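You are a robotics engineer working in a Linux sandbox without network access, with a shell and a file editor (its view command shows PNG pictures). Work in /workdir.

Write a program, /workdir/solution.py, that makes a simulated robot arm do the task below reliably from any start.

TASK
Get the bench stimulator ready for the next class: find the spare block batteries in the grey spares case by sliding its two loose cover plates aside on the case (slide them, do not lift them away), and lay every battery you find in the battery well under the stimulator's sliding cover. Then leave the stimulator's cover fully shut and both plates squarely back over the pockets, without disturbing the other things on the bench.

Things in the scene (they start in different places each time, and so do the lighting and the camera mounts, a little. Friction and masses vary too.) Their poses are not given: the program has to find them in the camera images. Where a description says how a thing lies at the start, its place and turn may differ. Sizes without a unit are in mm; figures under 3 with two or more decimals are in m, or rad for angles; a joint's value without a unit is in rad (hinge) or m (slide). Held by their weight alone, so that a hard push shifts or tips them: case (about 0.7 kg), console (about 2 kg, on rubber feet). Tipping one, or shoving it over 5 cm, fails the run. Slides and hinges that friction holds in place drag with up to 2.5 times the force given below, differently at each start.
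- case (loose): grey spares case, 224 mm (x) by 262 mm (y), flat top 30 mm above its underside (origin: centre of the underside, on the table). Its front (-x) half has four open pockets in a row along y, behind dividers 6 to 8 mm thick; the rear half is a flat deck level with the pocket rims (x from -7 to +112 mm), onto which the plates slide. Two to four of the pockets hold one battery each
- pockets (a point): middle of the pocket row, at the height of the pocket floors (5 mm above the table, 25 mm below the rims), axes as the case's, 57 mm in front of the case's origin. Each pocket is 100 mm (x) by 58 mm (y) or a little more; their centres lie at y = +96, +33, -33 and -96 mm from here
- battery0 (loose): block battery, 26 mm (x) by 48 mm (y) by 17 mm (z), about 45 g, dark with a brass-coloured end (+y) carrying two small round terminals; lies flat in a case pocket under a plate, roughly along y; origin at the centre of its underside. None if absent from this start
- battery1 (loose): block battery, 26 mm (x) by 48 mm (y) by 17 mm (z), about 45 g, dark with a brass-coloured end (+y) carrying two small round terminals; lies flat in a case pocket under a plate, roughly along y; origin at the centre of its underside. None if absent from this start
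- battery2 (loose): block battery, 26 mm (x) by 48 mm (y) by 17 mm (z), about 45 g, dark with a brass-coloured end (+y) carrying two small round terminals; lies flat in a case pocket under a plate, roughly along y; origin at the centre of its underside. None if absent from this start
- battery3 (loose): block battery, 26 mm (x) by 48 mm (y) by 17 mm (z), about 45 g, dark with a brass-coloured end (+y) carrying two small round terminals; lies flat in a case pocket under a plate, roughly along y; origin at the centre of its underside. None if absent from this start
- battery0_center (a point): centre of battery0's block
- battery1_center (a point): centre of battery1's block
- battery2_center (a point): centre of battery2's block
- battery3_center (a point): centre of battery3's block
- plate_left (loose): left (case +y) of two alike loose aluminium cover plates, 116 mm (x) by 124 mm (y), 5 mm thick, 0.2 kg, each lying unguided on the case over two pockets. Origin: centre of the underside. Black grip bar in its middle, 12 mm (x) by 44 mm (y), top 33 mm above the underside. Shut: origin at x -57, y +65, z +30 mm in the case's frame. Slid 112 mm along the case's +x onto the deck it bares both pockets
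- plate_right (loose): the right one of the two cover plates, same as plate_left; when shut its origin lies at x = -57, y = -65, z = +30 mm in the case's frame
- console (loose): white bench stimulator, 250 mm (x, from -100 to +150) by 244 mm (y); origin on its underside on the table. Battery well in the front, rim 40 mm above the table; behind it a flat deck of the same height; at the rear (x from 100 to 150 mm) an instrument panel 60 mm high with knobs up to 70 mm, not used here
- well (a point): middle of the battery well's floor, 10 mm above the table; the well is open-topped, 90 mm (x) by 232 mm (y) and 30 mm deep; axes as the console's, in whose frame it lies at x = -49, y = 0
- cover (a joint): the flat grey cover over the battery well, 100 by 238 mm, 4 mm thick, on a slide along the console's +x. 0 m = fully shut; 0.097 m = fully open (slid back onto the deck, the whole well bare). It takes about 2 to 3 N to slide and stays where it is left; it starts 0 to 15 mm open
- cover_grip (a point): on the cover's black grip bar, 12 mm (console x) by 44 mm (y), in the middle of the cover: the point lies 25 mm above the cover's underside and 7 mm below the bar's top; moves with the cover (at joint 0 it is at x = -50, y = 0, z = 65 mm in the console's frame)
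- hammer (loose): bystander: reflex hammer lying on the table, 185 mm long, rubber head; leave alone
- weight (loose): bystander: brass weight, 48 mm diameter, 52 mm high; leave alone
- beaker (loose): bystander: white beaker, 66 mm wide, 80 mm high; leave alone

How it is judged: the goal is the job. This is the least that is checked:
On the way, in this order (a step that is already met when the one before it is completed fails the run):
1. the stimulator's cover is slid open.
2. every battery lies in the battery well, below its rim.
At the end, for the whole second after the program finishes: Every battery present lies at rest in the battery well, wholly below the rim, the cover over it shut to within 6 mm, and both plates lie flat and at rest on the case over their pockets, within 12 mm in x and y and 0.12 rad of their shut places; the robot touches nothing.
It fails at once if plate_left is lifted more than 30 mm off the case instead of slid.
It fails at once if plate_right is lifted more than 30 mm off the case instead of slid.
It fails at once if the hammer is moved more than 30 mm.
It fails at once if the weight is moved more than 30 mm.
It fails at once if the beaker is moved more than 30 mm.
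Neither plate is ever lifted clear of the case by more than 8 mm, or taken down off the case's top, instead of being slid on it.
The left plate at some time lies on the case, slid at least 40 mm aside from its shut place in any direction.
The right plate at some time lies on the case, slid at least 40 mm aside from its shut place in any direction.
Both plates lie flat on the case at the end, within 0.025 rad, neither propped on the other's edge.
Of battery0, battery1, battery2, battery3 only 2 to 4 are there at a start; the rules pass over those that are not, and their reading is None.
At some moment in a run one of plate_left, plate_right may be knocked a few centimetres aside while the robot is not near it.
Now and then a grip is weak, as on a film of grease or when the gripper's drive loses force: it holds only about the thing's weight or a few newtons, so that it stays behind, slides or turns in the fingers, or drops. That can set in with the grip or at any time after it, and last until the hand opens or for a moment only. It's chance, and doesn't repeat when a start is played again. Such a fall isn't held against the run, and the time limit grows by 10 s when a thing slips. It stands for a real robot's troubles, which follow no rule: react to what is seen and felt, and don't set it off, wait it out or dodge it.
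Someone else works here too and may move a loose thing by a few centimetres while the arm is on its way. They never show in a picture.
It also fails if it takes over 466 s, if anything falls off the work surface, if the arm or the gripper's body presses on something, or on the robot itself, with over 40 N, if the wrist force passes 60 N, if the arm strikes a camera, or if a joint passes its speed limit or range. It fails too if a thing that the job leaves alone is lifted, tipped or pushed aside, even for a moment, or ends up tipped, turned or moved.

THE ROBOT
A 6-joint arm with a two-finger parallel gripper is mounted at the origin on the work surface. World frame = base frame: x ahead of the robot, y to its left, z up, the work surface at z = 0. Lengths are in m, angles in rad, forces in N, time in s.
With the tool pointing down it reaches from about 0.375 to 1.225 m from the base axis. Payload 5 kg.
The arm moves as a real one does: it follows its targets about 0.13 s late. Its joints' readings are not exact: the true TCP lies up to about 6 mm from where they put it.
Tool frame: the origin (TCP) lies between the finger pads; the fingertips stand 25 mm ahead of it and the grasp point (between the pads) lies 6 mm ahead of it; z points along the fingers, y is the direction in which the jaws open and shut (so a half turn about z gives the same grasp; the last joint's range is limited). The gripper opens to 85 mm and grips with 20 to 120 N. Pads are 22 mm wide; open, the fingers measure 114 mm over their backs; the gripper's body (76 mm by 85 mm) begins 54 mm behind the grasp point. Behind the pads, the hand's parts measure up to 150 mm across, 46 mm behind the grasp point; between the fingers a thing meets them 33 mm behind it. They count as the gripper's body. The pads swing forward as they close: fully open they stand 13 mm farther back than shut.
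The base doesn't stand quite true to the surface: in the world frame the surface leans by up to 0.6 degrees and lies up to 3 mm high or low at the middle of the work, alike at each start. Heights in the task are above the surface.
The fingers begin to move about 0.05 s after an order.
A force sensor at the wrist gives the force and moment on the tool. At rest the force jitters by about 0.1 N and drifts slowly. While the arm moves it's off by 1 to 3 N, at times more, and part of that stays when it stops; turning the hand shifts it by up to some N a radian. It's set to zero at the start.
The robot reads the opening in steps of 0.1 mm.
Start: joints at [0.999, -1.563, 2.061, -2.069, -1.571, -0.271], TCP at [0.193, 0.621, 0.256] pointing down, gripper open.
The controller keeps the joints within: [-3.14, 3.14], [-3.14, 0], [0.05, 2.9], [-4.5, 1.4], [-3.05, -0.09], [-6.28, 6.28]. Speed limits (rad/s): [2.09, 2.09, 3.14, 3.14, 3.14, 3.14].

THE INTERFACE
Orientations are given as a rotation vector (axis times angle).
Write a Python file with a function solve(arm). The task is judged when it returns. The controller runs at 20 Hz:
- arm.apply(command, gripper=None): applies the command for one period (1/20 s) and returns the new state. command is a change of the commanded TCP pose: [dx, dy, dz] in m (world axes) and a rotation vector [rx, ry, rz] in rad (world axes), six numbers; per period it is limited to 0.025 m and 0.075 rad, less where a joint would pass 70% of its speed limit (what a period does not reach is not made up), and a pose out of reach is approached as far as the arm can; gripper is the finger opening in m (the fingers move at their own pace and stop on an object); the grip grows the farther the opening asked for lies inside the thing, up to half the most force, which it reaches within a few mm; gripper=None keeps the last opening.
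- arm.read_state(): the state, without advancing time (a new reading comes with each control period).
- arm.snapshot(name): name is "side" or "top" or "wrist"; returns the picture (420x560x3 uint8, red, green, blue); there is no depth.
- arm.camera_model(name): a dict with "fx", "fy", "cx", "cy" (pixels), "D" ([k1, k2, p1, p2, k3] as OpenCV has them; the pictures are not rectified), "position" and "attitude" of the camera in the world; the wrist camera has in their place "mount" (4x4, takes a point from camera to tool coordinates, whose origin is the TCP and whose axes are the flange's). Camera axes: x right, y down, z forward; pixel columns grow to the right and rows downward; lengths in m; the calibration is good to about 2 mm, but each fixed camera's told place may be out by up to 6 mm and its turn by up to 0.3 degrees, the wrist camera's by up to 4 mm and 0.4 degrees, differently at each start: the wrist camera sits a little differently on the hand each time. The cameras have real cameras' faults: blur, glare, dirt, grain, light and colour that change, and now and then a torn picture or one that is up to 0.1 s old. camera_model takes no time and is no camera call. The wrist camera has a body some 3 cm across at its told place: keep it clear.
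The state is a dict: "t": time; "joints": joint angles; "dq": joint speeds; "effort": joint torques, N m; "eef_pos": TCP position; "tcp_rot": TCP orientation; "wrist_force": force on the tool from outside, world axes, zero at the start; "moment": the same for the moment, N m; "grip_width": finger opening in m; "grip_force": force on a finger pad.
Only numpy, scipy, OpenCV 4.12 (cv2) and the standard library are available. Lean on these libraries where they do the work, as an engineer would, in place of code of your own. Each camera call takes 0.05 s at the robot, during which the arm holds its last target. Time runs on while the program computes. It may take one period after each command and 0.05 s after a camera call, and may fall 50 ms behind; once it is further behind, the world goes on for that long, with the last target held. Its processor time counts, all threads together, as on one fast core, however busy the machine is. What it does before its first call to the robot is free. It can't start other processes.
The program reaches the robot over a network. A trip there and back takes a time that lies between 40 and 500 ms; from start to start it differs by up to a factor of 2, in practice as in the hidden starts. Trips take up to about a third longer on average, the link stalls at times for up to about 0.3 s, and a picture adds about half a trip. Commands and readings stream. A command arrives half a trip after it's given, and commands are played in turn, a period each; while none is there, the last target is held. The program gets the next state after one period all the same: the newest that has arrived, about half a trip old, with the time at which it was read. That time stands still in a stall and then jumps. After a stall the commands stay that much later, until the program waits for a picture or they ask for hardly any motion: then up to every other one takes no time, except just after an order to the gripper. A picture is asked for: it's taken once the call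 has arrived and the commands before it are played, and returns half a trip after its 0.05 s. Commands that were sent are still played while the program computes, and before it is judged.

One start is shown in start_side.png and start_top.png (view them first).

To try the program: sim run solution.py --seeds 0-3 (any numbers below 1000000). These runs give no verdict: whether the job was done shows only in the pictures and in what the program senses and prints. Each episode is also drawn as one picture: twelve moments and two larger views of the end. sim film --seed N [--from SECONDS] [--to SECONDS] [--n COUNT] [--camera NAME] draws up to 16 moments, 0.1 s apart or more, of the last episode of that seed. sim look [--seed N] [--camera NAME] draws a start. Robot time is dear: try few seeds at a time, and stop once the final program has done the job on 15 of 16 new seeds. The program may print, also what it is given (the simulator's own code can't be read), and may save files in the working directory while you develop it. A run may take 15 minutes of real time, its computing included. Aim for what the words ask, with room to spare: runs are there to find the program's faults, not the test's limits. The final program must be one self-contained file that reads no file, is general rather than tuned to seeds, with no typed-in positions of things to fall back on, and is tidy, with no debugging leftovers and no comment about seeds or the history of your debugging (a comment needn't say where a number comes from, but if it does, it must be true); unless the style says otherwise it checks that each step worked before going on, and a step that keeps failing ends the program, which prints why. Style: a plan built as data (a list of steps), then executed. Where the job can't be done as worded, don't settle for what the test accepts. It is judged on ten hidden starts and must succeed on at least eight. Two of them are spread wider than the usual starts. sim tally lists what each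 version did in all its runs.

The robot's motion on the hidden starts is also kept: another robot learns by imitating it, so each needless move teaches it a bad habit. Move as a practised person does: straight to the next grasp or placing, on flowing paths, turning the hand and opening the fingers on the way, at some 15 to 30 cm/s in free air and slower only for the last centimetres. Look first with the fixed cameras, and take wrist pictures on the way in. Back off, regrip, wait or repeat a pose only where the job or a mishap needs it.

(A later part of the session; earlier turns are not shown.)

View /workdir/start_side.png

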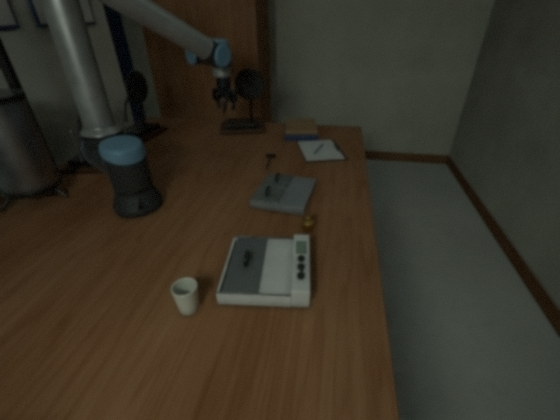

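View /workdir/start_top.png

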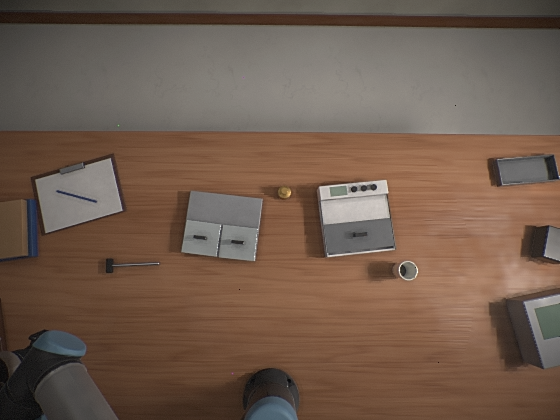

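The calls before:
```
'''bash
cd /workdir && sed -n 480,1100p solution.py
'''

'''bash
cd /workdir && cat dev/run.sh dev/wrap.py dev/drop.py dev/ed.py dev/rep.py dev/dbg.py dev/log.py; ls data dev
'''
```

```text
            best = (match[i, j], np.array([xs[i + half], ys[j + half], 0.0, yaw]))
    return best


# A patch of brass colour in a picture: its middle and its mask.
Patch = namedtuple("Patch", "pixel mask")


def patches(strength, threshold):
    """The patches above a threshold, strongest first, each trimmed to half of its own strength."""
    n, labels, stats, _ = cv2.connectedComponentsWithStats(np.uint8(strength > threshold))
    masks = [labels == i for i in range(1, n) if stats[i, cv2.CC_STAT_AREA] >= 25]
    masks = [mask & (strength > 0.5 * np.percentile(strength[mask], 90)) for mask in masks]
    return [Patch(np.argwhere(mask).mean(0)[::-1], mask) for mask in sorted(masks, key=lambda m: -strength[m].max())]


def brass_within(view, opening, lids):
    """Patches of brass against the grey or white inside of an opening, where no lid is over it."""
    inside = view.region(opening) & (view.free > 0) & ~np.any([view.region(lid) for lid in lids], axis=0)
    if inside.sum() < 100:
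        return []
    warmth = (view.shades[..., 1] - np.median(view.shades[inside, 1])) * inside
    return patches(warmth, max(0.6, 0.3 * warmth.max()))[:6]


def brass_anywhere(view):
    """Small patches that are yellower than what is round them, be that wood or grey."""
    rgb = np.sqrt(cv2.GaussianBlur(view.image.astype(np.float32), (0, 0), 1.0) + 4)
    yellow = cv2.morphologyEx(rgb @ np.float32([-0.2, 1, -0.8]), cv2.MORPH_TOPHAT, np.ones((31, 31))) * view.free
    return patches(yellow, max(0.4, 0.25 * yellow.max()))[:8]


def face_points(box):
    """Points spread over the faces of a box given in millimetres, and the faces' normals."""
    lines = [np.linspace(low + 1.3, high - 1.3, 6) for low, high in np.reshape(box, (3, 2))]
    rows = [(point, side * np.eye(3)[axis]) for axis in range(3) for side in (-1, 1)
            for point in itertools.product(*lines[:axis], [box[2 * axis + (side > 0)]], *lines[axis + 1:])]
    points, normals = map(np.array, zip(*rows))
    return points * MM, normals


BRASS_FACES = face_points((-13, 13, BAND_START, 23, -8.5, 8.5))
DARK_FACES = face_points((-13, 13, -23, BAND_START - 1, -8.5, 8.5))


def likeness(view, patch, pose, blockers):
    """How well (0 to 1) the patch is just this battery's brass end, with a colourless block beside it."""
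    def pixels(faces, inner, towards):
        points, normals = faces
        points = to_world(pose, points[(normals @ inner < 1) & (normals @ (towards @ rotation(pose)) > 0.3)])
        return view.project(points[view.sees(points, blockers)])[None] if len(points) else np.zeros(0)

    sight = (view.position - pose[:3]) / np.linalg.norm(view.position - pose[:3])
    band = view.region(to_world(pose, corners((-13.5, 13.5, BAND_START - 1, 25, -9, 9)) * MM))
    brass, block = pixels(BRASS_FACES, -Y, Z), pixels(DARK_FACES, Y, sight)
    tint = view.shades[..., 1] / view.shades[..., 0]
    covered = (band & patch.mask).sum() / patch.mask.sum()
    filled = view.sample(np.float32(patch.mask), brass).mean() if brass.size > 20 else 0.7
    colourless = (view.sample(tint, block) < 0.55 * np.median(tint[patch.mask])).mean() if block.size > 20 else 0.7
    return covered * filled * colourless


def rests(pose, scene, bench):
    """Whether a battery could lie so: inside nothing, and borne up on all sides of its middle."""
    points = to_world(pose, np.vstack([box_points(BLOCK, (1.5, 1.5), z, 12) for z in (-7, 0, 7)]))
    gaps, tops = plan_gaps(points, scene)
    if (np.maximum(gaps, points[:, 2:] - tops) < -0.002).any() or points[:, 2].min() < bench - 0.002:
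        return False
    borne = points[points[:, 2] - np.where(gaps < 0.002, tops, bench).max(1) < 0.0055]
    return len(borne) > 0 and cv2.pointPolygonTest(cv2.convexHull(np.float32((borne - pose[:3])[:, :2] / MM)), (0, 0), True) > -2


# A battery as seen: its pose, the contrast along its edges and its likeness (both 0 to 1).
Sighting = namedtuple("Sighting", "pose contrast likeness")
LEVEL = [0.004, 0.004, 0.0004, 0.12, 0.002, 0.002]      # how far a pose's six numbers may be off
LEANING = [0.004, 0.004, 0.004, 0.12, 0.2, 0.2]


def merit(sighting):
    return sighting.contrast * sighting.likeness


def fit_battery(view, guesses, shifts, spread, blockers, count=1):
    """Refines the `count` best guessed poses, each tried with all the shifts; yields pose and contrast."""
    scores = np.array([scan(view, [(BATTERY, pose)], shifts, 1.4, blockers) for pose in guesses])
    for i in np.argsort(-scores.max(1))[:count]:
        fit = refine(view, lambda q: [(BATTERY, q)], guesses[i] + np.pad(shifts[scores[i].argmax()], (0, 3)),
                     spread, blockers, widths=(2, 1.5, 1.5))
        yield fit.q, scan(view, [(BATTERY, fit.q)], np.zeros((1, 3)), 1.4, blockers)[0]


def batteries_on(view, patch, floor, attitudes, spread, scene, count):
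    """The likeliest batteries, in the attitudes (yaw, pitch, roll) on a floor, whose brass end is the patch."""
    guesses = []
    for attitude in attitudes:
        pose = np.array([0, 0, 0, *attitude])
        band, height = band_of(pose), floor - battery_corners(pose)[:, 2].min()
        pose[:3] = view.at_height(patch.pixel, height + band[2]) - band
        guesses.append(pose)
    return [Sighting(pose, contrast, likeness(view, patch, pose, scene))
            for pose, contrast in fit_battery(view, guesses, grid(0.006, 0.0012), spread, scene, count)]


def fallen_battery(view, patch, scene, bench):
    """The battery at a brass patch, lying any way round on whatever is there, or leaning on it."""
    yaws = np.arange(-np.pi, np.pi, np.pi / 18)
    lies = [([(yaw, 0, roll) for yaw in yaws], LEVEL, 1.0) for roll in (0, np.pi / 2)]
    lies += [([(yaw, pitch, 0) for yaw in yaws[:18] for pitch in (-np.pi / 2, np.pi / 2)], LEVEL, 0.95)]
    lies += [([(yaw, *tilt) for yaw in yaws for tilt in tilts], LEANING, 0.85)
             for tilts in ([(0.6, 0), (-0.6, 0)], [(0, 0.7), (0, -0.7)])]
    floors = np.append(bench, plan_gaps(np.zeros(3), scene)[1])
    best = Sighting(None, 0.0, 0.0)
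    for floor in floors[np.unique(floors.round(3), return_index=True)[1]]:
        gaps, tops = plan_gaps(view.at_height(patch.pixel, floor + 0.015) + grid(0.024, 0.003), scene)
        if not np.isclose(np.where(gaps < 0, tops, bench).max(1), floor, atol=MM).any():
            continue
        for attitudes, spread, odds in lies:
            if spread is LEVEL or merit(best) < 0.4:
                for seen in batteries_on(view, patch, floor, attitudes, spread, scene, 3):
                    seen = seen._replace(likeness=odds * seen.likeness)
                    if merit(seen) > merit(best) and rests(seen.pose, scene, bench):
                        best = seen
    return best


def held_battery(view, hand, held):
    """The battery's pose in the hand, where it may have slid down or swung round between the pads."""
    opening = np.ptp(battery_corners(held)[:, 0]) / MM
    pads = [(Shape([(s * opening / 2, s * opening / 2 + 7 * s)[::s] + (-11, 11, -23, 14) for s in (-1, 1)]), hand)]
    down = np.arange(-0.016, 0.003, 0.001)[:, None] * Z

    def swung(angle):
        turn = Rotation.from_rotvec(angle * X) * Rotation.from_matrix(rotation(held))
        return compose(hand, [*held[:3], *turn.as_euler("ZXY")])

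    (_, as_grasped), = fit_battery(view, [swung(0.0)], down[-6:], [0.001, 0.002, 0.001, 0.03, 0.03, 0.02], pads)
    (pose, as_slipped), = fit_battery(view, [swung(a) for a in np.arange(-1.5, 1.51, 0.1)], down,
                                      [0.001, 0.003, 0.003, 0.03, 0.15, 0.02], pads)
    slipped = as_slipped > as_grasped + 0.05
    return relative(hand, pose) if slipped else held, slipped


# ------------------------------------------------------------------------------------ motion

FREE, NEAR, SLIDE, GENTLE = 0.28, 0.16, 0.13, 0.06      # speeds, m/s
ACCELERATION = 0.9
TURN_RADIUS = 0.25          # a turn of the hand counts as a move on this radius
TRAVEL_HEIGHT = 0.125       # hand and battery pass over everything on the bench

# A leg of a path: where it ends, how fast, how widely its end is rounded and the fingers' opening on it.
Leg = namedtuple("Leg", "pose speed blend opening", defaults=(FREE, 0.0, None))


def raised(pose, rise):
    return pose + np.array([0, 0, rise, 0])


def trajectory(start, legs):
    """One smooth motion through the legs: the pose and the index of the leg for each period."""
    scale = np.array([1, 1, 1, TURN_RADIUS])
    nodes = np.array([start] + [leg.pose for leg in legs]) * scale
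    points, owners = [nodes[0]], [0]
    for i, leg in enumerate(legs[:-1]):
        before, corner, after = nodes[i:i + 3]
        entry, leave = (corner + (end - corner) * min(share, leg.blend / (np.linalg.norm(end - corner) + 1e-9))
                        for end, share in ((before, 0.5 if i else 0.9), (after, 0.5)))
        for u in np.linspace(0, 1, 41):
            points.append((1 - u) ** 2 * entry + 2 * u * (1 - u) * corner + u ** 2 * leave)
            owners.append(i + (u > 0.5))
    points, owners = np.array(points + [nodes[-1]]), np.array(owners + [len(legs) - 1])
    length = np.append(0, np.cumsum(np.linalg.norm(np.diff(points, axis=0), axis=1)))
    if length[-1] < 0.3 * MM:
        return [(legs[-1].pose, len(legs) - 1)]

    s, ds = np.linspace(0, length[-1], max(5, int(length[-1] / MM)), retstep=True)
    path = np.stack([np.interp(s, length, column) for column in points.T], 1)
    owners = owners[np.searchsorted(length, s).clip(max=len(owners) - 1)]
    bend = np.linalg.norm(np.gradient(np.gradient(path, ds, axis=0), ds, axis=0), axis=1)
    limit = np.minimum(np.array([leg.speed for leg in legs])[owners] ** 2, 1.3 * ACCELERATION / (bend + 1e-6))
    limit[[0, -1]] = 0
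    gain = 2 * ACCELERATION * s
    speed = np.sqrt(np.abs(np.minimum(np.minimum.accumulate(limit - gain) + gain,
                                      np.minimum.accumulate((limit + gain)[::-1])[::-1] - gain)))
    times = np.append(0, np.cumsum(2 * ds / (speed[1:] + speed[:-1])))
    along = np.interp(np.arange(-1, np.ceil(times[-1] / PERIOD) + 3) * PERIOD, times, s)
    along = np.convolve(along, np.ones(3) / 3, "valid")
    poses = np.stack([np.interp(along, s, column) for column in path.T], 1) / scale
    return list(zip(poses, owners[np.searchsorted(s, along).clip(max=len(s) - 1)]))


class Robot:
    """The arm, the gripper and the cameras."""

    def __init__(self, arm):
        self.arm, self.state = arm, arm.read_state()
        self.pose, self.opening = self.measured(), self.state["grip_width"]
        self.cameras = {name: arm.camera_model(name) for name in ("top", "side", "wrist")}
        self.mount_error = np.zeros(3)

    def measured(self):
        jaws = Rotation.from_rotvec(self.state["tcp_rot"]).apply(Y)
        return np.append(self.state["eef_pos"], np.arctan2(jaws[1], jaws[0]))

    def command(self, pose, opening=None):
        change = pose - self.pose
        order = None if opening == self.opening else opening
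        self.state = self.arm.apply([*change[:3], 0.0, 0.0, change[3]], gripper=order)
        self.pose, self.opening = pose, self.opening if order is None else order

    def grip(self, opening, meeting=0.0):
        """Once the arm has caught up, opens the fingers or closes them on a thing `meeting` wide."""
        for _ in range(2):
            self.command(self.pose)
        for _ in range(2 + round(abs((meeting or opening) - self.opening) / 0.007)):
            self.command(self.pose, opening)

    def empty(self):
        """Whether the fingers have closed as far as they were told to without meeting anything."""
        return abs(self.state["grip_width"] - self.opening) < 0.3 * MM and self.state["grip_force"] < 1

    def move(self, legs, holding=False, force_limit=np.inf, yielding=False):
        """Runs through the legs; stops at a knock or, when holding something, on losing it.

        A yielding hand gives way in height, so that it only rests on what it slides.
        """
        rest, give = self.state["wrist_force"], 0.0
        for pose, i in trajectory(self.pose, legs):
            stride = pose - self.pose
            self.command(raised(pose, give), legs[i].opening)
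            force = self.state["wrist_force"] - rest
            if yielding:
                give += 0.002 * MM * (force[2] - 1.5)
            if np.linalg.norm(force) > force_limit:
                for back in np.linspace(self.pose, raised(self.measured(), 0.0 if yielding else 0.008), 6)[1:]:
                    self.command(back)
                raise Setback("the hand ran into something")
            if holding and self.empty():
                where = self.measured()
                for share in (0.8, 0.6, 0.4, 0.2):
                    self.command(self.pose + share * stride * [1, 1, stride[2] > 0, 1])
                raise Dropped(where)

    def fly(self, pose, opening=None, holding=False):
        """Goes to a pose above the things, first rising clear of them."""
        legs = [Leg(pose, opening=opening)]
        rise = (pose[2] if holding else TRAVEL_HEIGHT) - self.pose[2]
        if self.pose[2] < TRAVEL_HEIGHT - 0.015:
            legs.insert(0, Leg(raised(self.pose, rise), NEAR if holding else FREE, min(0.05, 0.6 * rise)))
        self.move(legs, holding)

    def descend(self, pose, straight, opening=None, holding=False):
        """Goes down to a pose, the last `straight` metres of it vertically."""
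        self.move([Leg(raised(pose, straight), NEAR, 0.4 * straight, opening),
                   Leg(raised(pose, 0.014), NEAR), Leg(pose, GENTLE)], holding, force_limit=12)

    def touch_down(self, depth):
        """Creeps down, at most by `depth`, until the fingertips press lightly on something."""
        self.photograph()
        rest = self.state["wrist_force"][2]
        for pose in np.linspace(self.pose, raised(self.pose, -depth), int(depth / (0.06 * MM))):
            self.command(pose)
            if self.state["wrist_force"][2] - rest > 3:
                self.command(np.array([*pose[:2], self.state["eef_pos"][2] - 0.3 * MM, pose[3]]))
                self.photograph()
                return
        raise Setback("the fingertips met nothing")

    def fixed_view(self, name):
        model = self.cameras[name]
        return View(self.arm.snapshot(name), model, Rotation.from_rotvec(model["attitude"]).as_matrix(),
                    model["position"])

    def photograph(self, settle=3):
        """A wrist picture, taken once the arm has had `settle` periods to come to rest."""
        for _ in range(settle):
            self.command(self.pose)
        image, self.state = self.arm.snapshot("wrist"), self.arm.read_state()
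        model, hand = self.cameras["wrist"], self.measured()
        tool = Rotation.from_rotvec(self.state["tcp_rot"]).as_matrix()
        return View(image, model, tool @ model["mount"][:3, :3],
                    to_world(hand, -self.mount_error) + tool @ model["mount"][:3, 3])

    def wrist_view(self, settle=3, held=None):
< truncated lines 284-340 >
...     cost = 0.2 * abs(along) + 0.4 * rise + 0.1 * abs(aside) + 0.002 * (width > 0.04)
            if spare - abs(aside) - cost <= best_score:
                continue
            pose, opening = compose(middle, [aside, along, rise, 0]), width + 2 * spare
            room = min(hand_clearance(pose, opening, bodies), spare - abs(aside))
            if room - cost > best_score:
                best, best_score = Grasp(pose, opening, width, room), room - cost
    return best


def choose_push(battery, bodies, yaw):
    """Start and end pose for the shut fingers to tip an upright battery over towards the most room."""
    thin, top = rotation(battery)[:, 2], battery_corners(battery)[:, 2].max()
    turn = nearest_turn(thin, yaw)
    middle, options = np.array([*battery[:2], top - 0.009 + tip_reach(0.0), turn]), []
    for way in (1, -1):
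        start, end = (compose(middle, [way * x, 0, 0, 0]) for x in (-0.028, 0.010))
        ahead = to_world(middle, box_points((12, 56, -13, 13), (0, 0), 0, 12) * [way, 1, 1])
        gaps, tops = plan_gaps(ahead, bodies)
        free = (gaps[:, tops > top - 0.04] > 0).all(1).reshape(12, 12).all(1)
        fits = min(hand_clearance(pose, 0.0, bodies) for pose in (start, end)) > LEAST_ROOM
        options.append((fits, np.cumprod(free).sum(), start, end))
    fits, _, start, end = max(options, key=lambda option: option[:2])
    if not fits:
        raise Setback("there is no room to tip the upright battery over")
    return start, end


def choose_drag(battery, bodies, yaw):
    """Where on its top the shut fingers should press a hemmed-in battery, and how to shift it from there."""
    body = to_world(battery, np.vstack([box_points(BLOCK, (2, 2), z) for z in (-7, 7)]))
    top, best, best_room = battery_corners(battery)[:, 2].max(), None, LEAST_ROOM
    for shift in sorted(grid(0.021, 0.007), key=np.linalg.norm)[1:]:
        gaps, tops = plan_gaps(np.vstack([body + shift / 2, body + shift]), bodies)
        if (gaps[:, tops > body[:, 2].min() + 0.003] < 0).any():
            continue
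        room = choose_grasp(battery + np.pad(shift, (0, 3)), bodies, yaw).room
        for lead, turn in itertools.product((0, 0.004, 0.008), (np.pi / 2, 0)):
            spot_on_top = battery[:2] + lead * shift[:2] / np.linalg.norm(shift)
            across = rotation([0, 0, 0, battery[3] + turn])[:, 0]
            start = np.array([*spot_on_top, top + tip_reach(0.0), nearest_turn(across, yaw)])
            if room > best_room + 0.5 * MM and min(
                    hand_clearance(start + np.append(s, 0), 0.0, bodies) for s in (0 * shift, shift)) > LEAST_ROOM:
                best, best_room = (start, np.append(shift, 0)), room
    if best is None:
        raise Setback("there is no room for the fingers beside the battery")
    return best


def free_stretches(batteries):
    """The free stretches (y0, y1) of the well, from left to right, between the batteries in it."""
    taken = sorted(((p[:, 1].max(), p[:, 1].min()) for p in map(battery_corners, batteries)), reverse=True)
    ends = [WELL[3] * MM, *itertools.chain(*taken), WELL[2] * MM]
    return list(zip(ends[1::2], ends[0::2]))


def places(stretch, length=0.048):
    return max(0, int((stretch[1] - stretch[0] - 0.002) / (length + 0.003)))


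def choose_place(batteries, length, to_come):
    """Where along the well to lay a battery so that those to come, this one included, lie evenly."""
    for y0, y1 in free_stretches(batteries):
        n = min(to_come, max(places((y0, y1)), min(1, places((y0, y1), length))))
        if n:
            gap = (y1 - y0 - length - (n - 1) * 0.048) / (n + 1)
            return y1 - min(gap, 0.03) - length / 2
    raise Setback("there is no room left in the well")


# ----------------------------------------------------------------------------------- the job

BAR_WIDTH, BAR_OPENING, BATTERY_OPENING = 0.012, 0.036, 0.044
PLATE_GRIP, BATTERY_GRIP = 0.0112, 0.012
COVER_PLAY = 0.001          # the fingers only cage the cover's bar: a firm grip would lift and drag the console
SIDES = ("left", "right")


def pocket_of(battery):
    return int(np.argmin([abs((pocket[2] + pocket[3]) / 2 * MM - battery[1]) for pocket in POCKETS]))


def lies_in_well(battery):
    return within(WELL, battery) and battery_corners(battery)[:, 2].max() < (WELL[5] - 2) * MM


def plate_corners(place):
    return to_world([*place[:2], 0, place[2]], corners(PLATE_SLAB) * MM)


class Job:
    """What is known of the things, and the actions on them."""

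    def __init__(self, arm):
        self.robot = Robot(arm)
        self.console = self.case = None             # parameters, as for console_bodies and case_bodies
        self.height_known = set()
        self.unseen = set(range(len(POCKETS)))      # pockets not yet looked into
        self.in_case, self.in_well = [], []         # battery poses in the case's and the console's frame
        self.stray = None                           # world pose of a battery that fell elsewhere
        self.lost = []                              # places where a missing battery was last known
        self.held = None                            # pose in the hand of the battery being carried
        self.weight = []                            # the brass weight as a body, once seen from near
        self.checked = False

    # ---- goals

    def located(self):
        return self.case is not None

    def cover_at(self, slide):
        return abs(self.console[4] - slide) < (0.003 if slide == COVER_SHUT else 0.006)

    def plates(self):
        return self.case[4:].reshape(2, 3)

    def plate_clear(self, i):
        """Whether the plate is off every pocket that may still hold a battery."""
        wanted = [pocket for k, pocket in enumerate(POCKETS)
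                  if k in self.unseen or k in map(pocket_of, self.in_case)]
        return all(overlap(plate_corners(self.plates()[i]), box_points(p, (5, 5), 0)) < 1 for p in wanted)

    def plate_shut(self, i):
        return (np.abs(self.plates()[i] - PLATES_SHUT[i]) < [0.006, 0.006, 0.05]).all()

    def all_stowed(self):
        return (not (self.unseen or self.in_case or self.lost) and self.stray is None and self.held is None
                and all(map(lies_in_well, self.in_well)))

    # ---- looking

    def scene(self):
        return case_bodies(self.case) + console_bodies(self.console) + self.weight

    def locate(self):
        """Finds the case and the console with a fixed camera."""
        for camera in ("top", "side"):
            view = self.robot.fixed_view(camera)
            (case_match, case), (console_match, console) = spot(view, "case"), spot(view, "console")
            if min(case_match, console_match) > 0.45 and np.linalg.norm(case[:2] - console[:2]) > 0.2:
                self.robot.calibrate()
                self.console = fit_console(view, np.append(console, 0.007), 0.012, 0.0).q
                self.case = fit_case(view, np.append(case, PLATES_SHUT), 0.012, 0.0).q
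                return
        raise Setback("the fixed cameras do not show both the case and the stimulator")

    def known(self, but=None):
        """World poses of the batteries in the case and in the well."""
        return ([compose(self.case[:4], b) for b in self.in_case if b is not but]
                + [compose(self.console[:4], b) for b in self.in_well if b is not but])

    def look(self, name, fitter, local, opening):
        """Goes to a pose over the case or the console and finds it anew, from higher up if need be."""
        for rise in (0.0, 0.0, 0.08):
            q = getattr(self, name)
            self.robot.fly(raised(compose(q[:4], local), rise), opening, self.held is not None)
            view = self.robot.wrist_view(held=self.held)
            fit = fitter(view, q, 0.064 + rise / 2, 0.0 if name in self.height_known else 0.005)
            if fit.share[0] > 0.6 and fit.count[0] > 25:
                self.height_known.add(name)
                return view, fit
        raise Setback(f"the wrist camera does not show the {name} clearly")

    def look_into(self, view, bodies, box, known):
        """Poses, in the frame of the first body, of the batteries that show in its open box."""
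        base, found = bodies[0][1], []
        lids = [to_world(pose, corners(shape.boxes[0])) for shape, pose in bodies[1:]]
        for patch in brass_within(view, to_world(base, box_points(box, (2, 2), box[5])), lids):
            attitudes = [(base[3] + yaw, 0, 0) for yaw in np.arange(-0.4, 0.41, 0.1)]
            for battery in known:
                if np.linalg.norm(view.project(band_of(compose(base, battery))) - patch.pixel) < 15:
                    attitudes += [(base[3] + battery[3] + turn, 0, np.pi / 2 * (abs(battery[5]) > 1))
                                  for turn in (-0.1, 0, 0.1)]
            seen = max(batteries_on(view, patch, base[2] + box[4] * MM, attitudes, LEVEL, bodies, 2), key=merit)
            whole = view.sees(battery_corners(seen.pose), []).all()
            if whole and (seen.likeness < 0.7 or seen.contrast < 0.27):
                other = fallen_battery(view, patch, bodies + [as_obstacle(compose(base, b)) for b in found], base[2])
                seen = other if merit(other) > merit(seen) + 0.06 else seen
            pose = relative(base, seen.pose)
            if (seen.likeness > 0.45 and seen.contrast > 0.17
                    and all(np.linalg.norm(pose[:3] - b[:3]) > 0.015 for b in found)):
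                found.append(pose)
        return found

    def look_at_case(self, local, opening):
        """Updates the case, the plates and the pockets that show; returns which plates showed."""
        view, fit = self.look("case", fit_case, local, opening)
        shown = (fit.share[1:] > 0.6) & (fit.count[1:] > 20)
        self.case = np.append(fit.q[:4], np.where(shown[:, None], fit.q[4:].reshape(2, 3), self.plates()))
        bodies = case_bodies(self.case)
        found = self.look_into(view, bodies, POCKET_ROW, self.in_case)
        for k, pocket in enumerate(POCKETS):
            here = [b for b in found if pocket_of(b) == k]
            if here or view.sees(to_world(self.case[:4], box_points(pocket, (20, 6), 22)), bodies).mean() > 0.95:
                self.unseen.discard(k)
                self.in_case = [b for b in self.in_case if pocket_of(b) != k] + here
        return shown

    def look_at_console(self, local, opening):
        """Updates the console and the batteries that show in the well; returns the view and the fit."""
        view, fit = self.look("console", fit_console, local, opening)
        self.console[:4] = base = fit.q[:4]
        if self.in_well and self.cover_at(COVER_OPEN):
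            found = self.look_into(view, console_bodies(self.console), WELL, self.in_well)
            gaps = np.array([[np.linalg.norm(a[:2] - b[:2]) for b in found] for a in self.in_well])
            matches = dict(zip(*linear_sum_assignment(gaps)))
            expected, self.in_well = self.in_well, []
            for i, battery in enumerate(expected):
                shows = self.held is None and view.sees(battery_corners(compose(base, battery)), []).all()
                if i in matches and (shows or gaps[i, matches[i]] < 0.025):
                    self.in_well.append(found[matches[i]])
                elif shows:
                    self.lost.append(to_world(base, battery[:3]))
                else:
                    self.in_well.append(battery)
        return view, fit

    def look_at_plate(self, i):
        x, y, _ = self.plates()[i]
        for aside, height in ((-0.025, TRAVEL_HEIGHT), (-0.045, 0.19)):
            if self.look_at_case([x, y + aside, height, 0], BAR_OPENING)[i]:
                return
        raise Setback(f"the {SIDES[i]} plate does not show clearly")

    def look_over_pockets(self, opening):
        return self.look_at_case([-0.057, -0.058, 0.175, 0], opening)

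    def fallen_in(self, view):
        """The pose of a battery in the picture that is none of those known, or None."""
        known, bench = self.known(), (self.case[2] + self.console[2]) / 2
        scene, best = self.scene() + [as_obstacle(b) for b in known], Sighting(None, 0.26, 1.0)
        for patch in brass_anywhere(view):
            place = view.at_height(patch.pixel, bench + 0.03)
            area = patch.mask.sum() * ((place - view.position) @ view.attitude[:, 2] / view.model["fx"] / MM) ** 2
            if area > 900 and plan_gaps(place, scene)[0].min() > 0:
                self.weight = [(WEIGHT, np.array([*place[:2], bench, 0.0]))]
            elif (60 < area < 900 and merit(best) < 0.33
                  and all(np.linalg.norm(patch.pixel - view.project(band_of(b))) > 10 for b in known)):
                seen = fallen_battery(view, patch, scene, bench)
                if merit(seen) > merit(best) and view.sees(battery_corners(seen.pose), []).mean() > 0.7:
                    best = seen
        return best.pose

    def find_lost(self):
        """Looks for a missing battery: where it was lost, then round about."""
        x, y = self.lost[0][:2]
        for dx, dy, z in ((0, -0.04, 0.18), (0, 0.08, 0.24), (0, -0.18, 0.24), (0.1, -0.06, 0.24), (-0.04, -0.06, 0.3)):
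            self.robot.fly(np.array([x + dx, y + dy, z, self.case[3]]), BATTERY_OPENING)
            battery = self.fallen_in(self.robot.wrist_view())
            if battery is not None:
                break
        else:
            raise Setback("a battery that fell is nowhere to be seen")
        del self.lost[0]
        in_case, in_well = relative(self.case[:4], battery), relative(self.console[:4], battery)
        room = sum(map(places, free_stretches(self.in_well + [in_well])))
        if lies_in_well(in_well) and room >= len(self.in_case) + len(self.lost):
            self.in_well.append(in_well)
        elif within(POCKET_ROW, in_case) and in_case[2] < 0.019:
            self.in_case.append(in_case)
        else:
            self.stray = battery

    # ---- sliding

    def slide_cover(self, goal):
        """Slides the cover; before shutting it, looks from where the whole well shows."""
        robot, self.checked = self.robot, False
        aside, height = (-0.045, 0.150) if goal == COVER_SHUT else (-0.015, TRAVEL_HEIGHT)
        _, fit = self.look_at_console([self.console[4] - 0.050, aside, height, 0], BAR_OPENING)
        if goal == COVER_SHUT and not self.all_stowed():
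            raise Setback("not every battery lies in the well")
        if fit.share[1] < 0.45:
            raise Setback("the cover does not show clearly")
        self.console[4] = fit.q[4]
        if self.cover_at(goal):
            return
        stop = goal - COVER_PLAY - 1.5 * MM if goal == COVER_SHUT else goal + COVER_PLAY
        grip = compose(self.console[:4], [fit.q[4] - 0.050, 0, 0.076, 0])
        end = compose(self.console[:4], [stop - 0.050, 0, 0.073, 0])
        short = end + (grip - end) * min(1, 0.008 / np.linalg.norm(grip - end))
        robot.descend(grip, 0.032)
```

```text
cd /workdir; cat solution.py dev/wrap.py $2 > dev/w.py; sim run dev/w.py --seeds $1


# ======== development wrapper
import pickle as _pk
np.set_printoptions(precision=1,suppress=True,linewidth=220)
_REC={'pics':[],'log':[],'fits':[]}
class _Arm:
    def __init__(s,a): s.a=a; s.last=None
    def read_state(s): return s.a.read_state()
    def camera_model(s,n): return s.a.camera_model(n)
    def apply(s,c,gripper=None):
        if _HOOK: c,gripper=_HOOK(s,c,gripper)
        st=s.a.apply(c,gripper=gripper); _REC['log'].append((np.array(c),gripper,st))
        if len(_REC['log'])-_F['l']>5: _flush()
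        return st
    def snapshot(s,n):
        im=s.a.snapshot(n); j=_J[0]; _flush()
        _REC['pics'].append(dict(cam=n,im=im,st=s.a.read_state(),cmd=j.robot.pose.copy(),off=j.robot.mount_error.copy(),tag=_TAG[0],fits=[],
             known=([compose(j.case[:4],b) for b in j.in_case]+[compose(j.console[:4],b) for b in j.in_well]),case=None if j.case is None else j.case.copy(),console=None if j.console is None else j.console.copy())); return im
_F={'p':0,'l':0,'f':None}
def _flush():
    if _F['f'] is None:
        key=int(abs(_J[0].robot.cameras['top']['position'][0])*1e7); print('key',key)
        _F['f']=open('/workdir/data/r_%d.pkl'%key,'wb'); _pk.dump(_J[0].robot.cameras,_F['f'])
    _pk.dump((_REC['pics'][_F['p']:],_REC['log'][_F['l']:]),_F['f']); _F['f'].flush(); _F['p']=len(_REC['pics']); _F['l']=len(_REC['log'])
_J=[None]; _TAG=['']; _HOOK=None
def _spy(name):
    f=globals()[name]
    def g(view,*a,**k):
        r=f(view,*a,**k)
        if r is not None: _REC['pics'][-1]['fits'].append((name,tuple(r)))
        return r
    globals()[name]=g
for _n in('fit_case','fit_console','held_battery','fallen_battery'):
    if _n in globals(): _spy(_n)
_bo=batteries_on
def batteries_on(view,pixel,floor,att,*a):
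    r=_bo(view,pixel,floor,att,*a)
    if len(att)<30: _REC['pics'][-1]['fits'].append(('battery_at',tuple(max(r,key=merit))))
    return r
_mp=make_plan
def make_plan(job):
    _J[0]=job
    def w(st):
        def act():
            _TAG[0]=st.name; _REC.setdefault('steps',[]).append((job.robot.state['t'],st.name)); st.act()
        return st._replace(act=act)
    return [w(s) for s in _mp(job)]
_solve=solve
def solve(arm):
    a=_Arm(arm)
    try: _solve(a)
    finally:
        j=_J[0]; _flush()
        print('cover',round(j.console[4]*1e3,1),'plates',(j.plates()-PLATES_SHUT).ravel()*1e3,'well',[[int(x) for x in (b[:4]*1e3).round()] for b in j.in_well])
_print=print
def print(*a): _print('%.1f'%(_J[0].robot.state['t'] if _J[0] else 0),*a)
_D={'n':0,'at':None,'k':0,'c':0,'rng':None,'was':False}
def _HOOK(a,c,g):
    j=_J[0]; r=j.robot
    if _D['rng'] is None: _D['rng']=np.random.default_rng(int(abs(r.cameras['top']['position'][0])*1e7)+_SALT)
    if j.held is None: _D['was']=False; _D['at']=None
    elif not _D['was']:
        _D['was']=True; _D['k']=0; _D['c']+=1
        if _D['n']<4 and _D['c']%2==1:
            d=np.linalg.norm(to_world(j.console[:4],[-.049,0,0])[:2]-r.pose[:2]); _D['at']=int(_D['rng'].uniform(5,14+d/.014)); _D['n']+=1
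    if _D['at'] is not None:
        _D['k']+=1
        if _D['k']==_D['at']: g=float(r.state['grip_width'] if r.state['grip_force']>1 else .025)+.004; print('INJECT drop near',r.pose*1e3)
        if _D['k']==_D['at']+4: g=r.opening
    return c,g
_SALT=0
s=open('/workdir/solution.py').read()
def between(a,b,new):
    global s
    i=s.index(a); j=s.index(b,i) if b else len(s)
    s=s[:i]+new+s[j:]
def rep(a,b):
    global s
    assert a in s,a
    s=s.replace(a,b)
def save(): open('/workdir/solution.py','w').write(s)
import sys; sys.path.insert(0,'/workdir/dev')
from dbg import *
R=load(sys.argv[1]); ms=R['ms']; ims=[]
sel=eval(sys.argv[2]) if len(sys.argv)>2 else None
for i,p in enumerate(R['pics']):
    st=p['st']; b=[]
    print(i,p['cam'],'t=%.1f'%st['t'],p['tag'],'err',(st['eef_pos']-p['cmd'][:3])*1e3,'w %.1f F %.0f'%(st['grip_width']*1e3,st['grip_force']))
    for n,res in p['fits']:
        q=res[0]
        if q is None: print('      ',n,None); continue
        print('      ',n,q*1e3,*[x if np.asarray(x).dtype.kind in 'ib' else np.round(np.array(x)*100) for x in res[1:]])
        if n=='held_battery': q=compose(p['cmd'],q)
        b+=case_bodies(q) if n=='fit_case' else console_bodies(q) if n=='fit_console' else [(BATTERY,q)]
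    if p['cam']=='wrist' and i>1 and (sel is None or i in sel):
        v=wrist(p['im'],ms['wrist'],st,p['off']); k=1 if sel is None else 2
        im=draw(v,b,k,f'{i} '+p['tag'])
        ims.append(im[:370,130:560] if sel is None else im[:740,260:1120])
mosaic(ims,4 if sel is None else 2,'/workdir/pics/a.png')
import sys,pickle,glob,time; sys.path.insert(0,'/workdir')
import solution as S
from solution import *
np.set_printoptions(precision=1,suppress=True,linewidth=220)
def fixed(im,m): return View(im,m,Rotation.from_rotvec(m['attitude']).as_matrix(),m['position'])
def wrist(im,m,st,off=(0,0,0),mask=True):
    R=Rotation.from_rotvec(st['tcp_rot']).as_matrix(); M=m['mount']; pose=np.append(st['eef_pos'],np.arctan2(R[1,1],R[0,1]))
    v=View(im,m,R@M[:3,:3],to_world(pose,-np.array(off))+R@M[:3,3]); v.hand=pose
    if mask: v=v.blanking([to_world(pose,corners(b)) for b in hand_boxes(st['grip_width'])])
    return v
def calib(im,m,st):
    v=wrist(im,m,st,mask=False); P=open_pads(); sh=grid(.007,.001)
    b=lambda q:[(P,compose(v.hand,[*q,0]))]
    q=sh[scan(v,b([0,0,0]),to_world(v.hand*[0,0,0,1],sh),1.5).argmax()]
    return refine(v,b,q,[.003]*3,widths=(3,3,2,2,1.5,1.5))
def draw(v,bodies,k=2,tag=''):
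    im=v.image[...,::-1].copy()
    im=cv2.convertScaleAbs(im,alpha=min(2.5,235/np.percentile(im,97)))
    im[v.free==0]=im[v.free==0]//2+np.uint8([60,0,0])
    im=cv2.resize(im,None,fx=k,fy=k,interpolation=cv2.INTER_CUBIC)
    if bodies:
      keep=v.showing(bodies)&v.unblocked(pieces_of(bodies).points,[b for b in bodies if len(b[0].boxes)])
      pc=pieces_of(bodies,keep); uv,half,n=v.trace(pc)
      f=lambda a:tuple(np.int32(np.clip(((a+.5)*k-.5),-9999,9999)*16).tolist())
      for p,h,o in zip(uv,half,pc.owner): cv2.line(im,f(p-h*.5),f(p+h*.5),(255,0,255) if bodies[o][0] is BATTERY else [(0,220,0),(0,0,255),(255,160,0)][o%3],1,16,4)
    cv2.putText(im,tag,(int(175*k),20),0,.55,(0,255,255),1,16)
    return im
def mosaic(ims,n,path):
    ims=list(ims)
    while len(ims)%n: ims.append(ims[0]*0)
    cv2.imwrite(path,np.vstack([np.hstack(ims[i:i+n]) for i in range(0,len(ims),n)]))

def load(key):
    f=open(key if '/' in str(key) else f'/workdir/data/r_{key}.pkl','rb'); R=pickle.load(f)
    if 'pics' in R: return R
    R={'ms':R,'pics':[],'log':[]}
    while True:
        try: p,l=pickle.load(f)
        except Exception: return R
        R['pics']+=p; R['log']+=l
import sys; sys.path.insert(0,'/workdir/dev')
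from dbg import *
np.set_printoptions(precision=1,suppress=True,linewidth=200)
R=load(sys.argv[1]); a,b=map(float,sys.argv[2:4]); n=int(sys.argv[4]) if len(sys.argv)>4 else 1
for k,(c,g,s) in enumerate(R['log']):
    if a<=s['t']<=b and (k%n==0 or g is not None): print('%.2f'%s['t'],c[:3]*1e3,g if g is None else round(g*1e3,1),'|',s['eef_pos']*1e3,s['wrist_force'],round(s['grip_width']*1e3,1),round(s['grip_force'],1))
data:
old
p0_4371810.pkl
p1_4196680.pkl
p1_4371810.pkl
p2_4310956.pkl
p2_4441250.pkl
r_4392581.pkl
r_4508236.pkl
r_4539531.pkl
r_4564713.pkl
side
top
wr

dev:
base.py
dbg.py
drop.py
ed.py
log.py
mv.py
probe0.py
probe1.py
probe2.py
rep.py
run.sh
show.py
t1.py
t10.py
t2.py
t3.py
t4.py
t5.py
t6.py
t7.py
t8.py
t9.py
t_coarse.py
touch.py
vis.py
w.py
wrap.py
```

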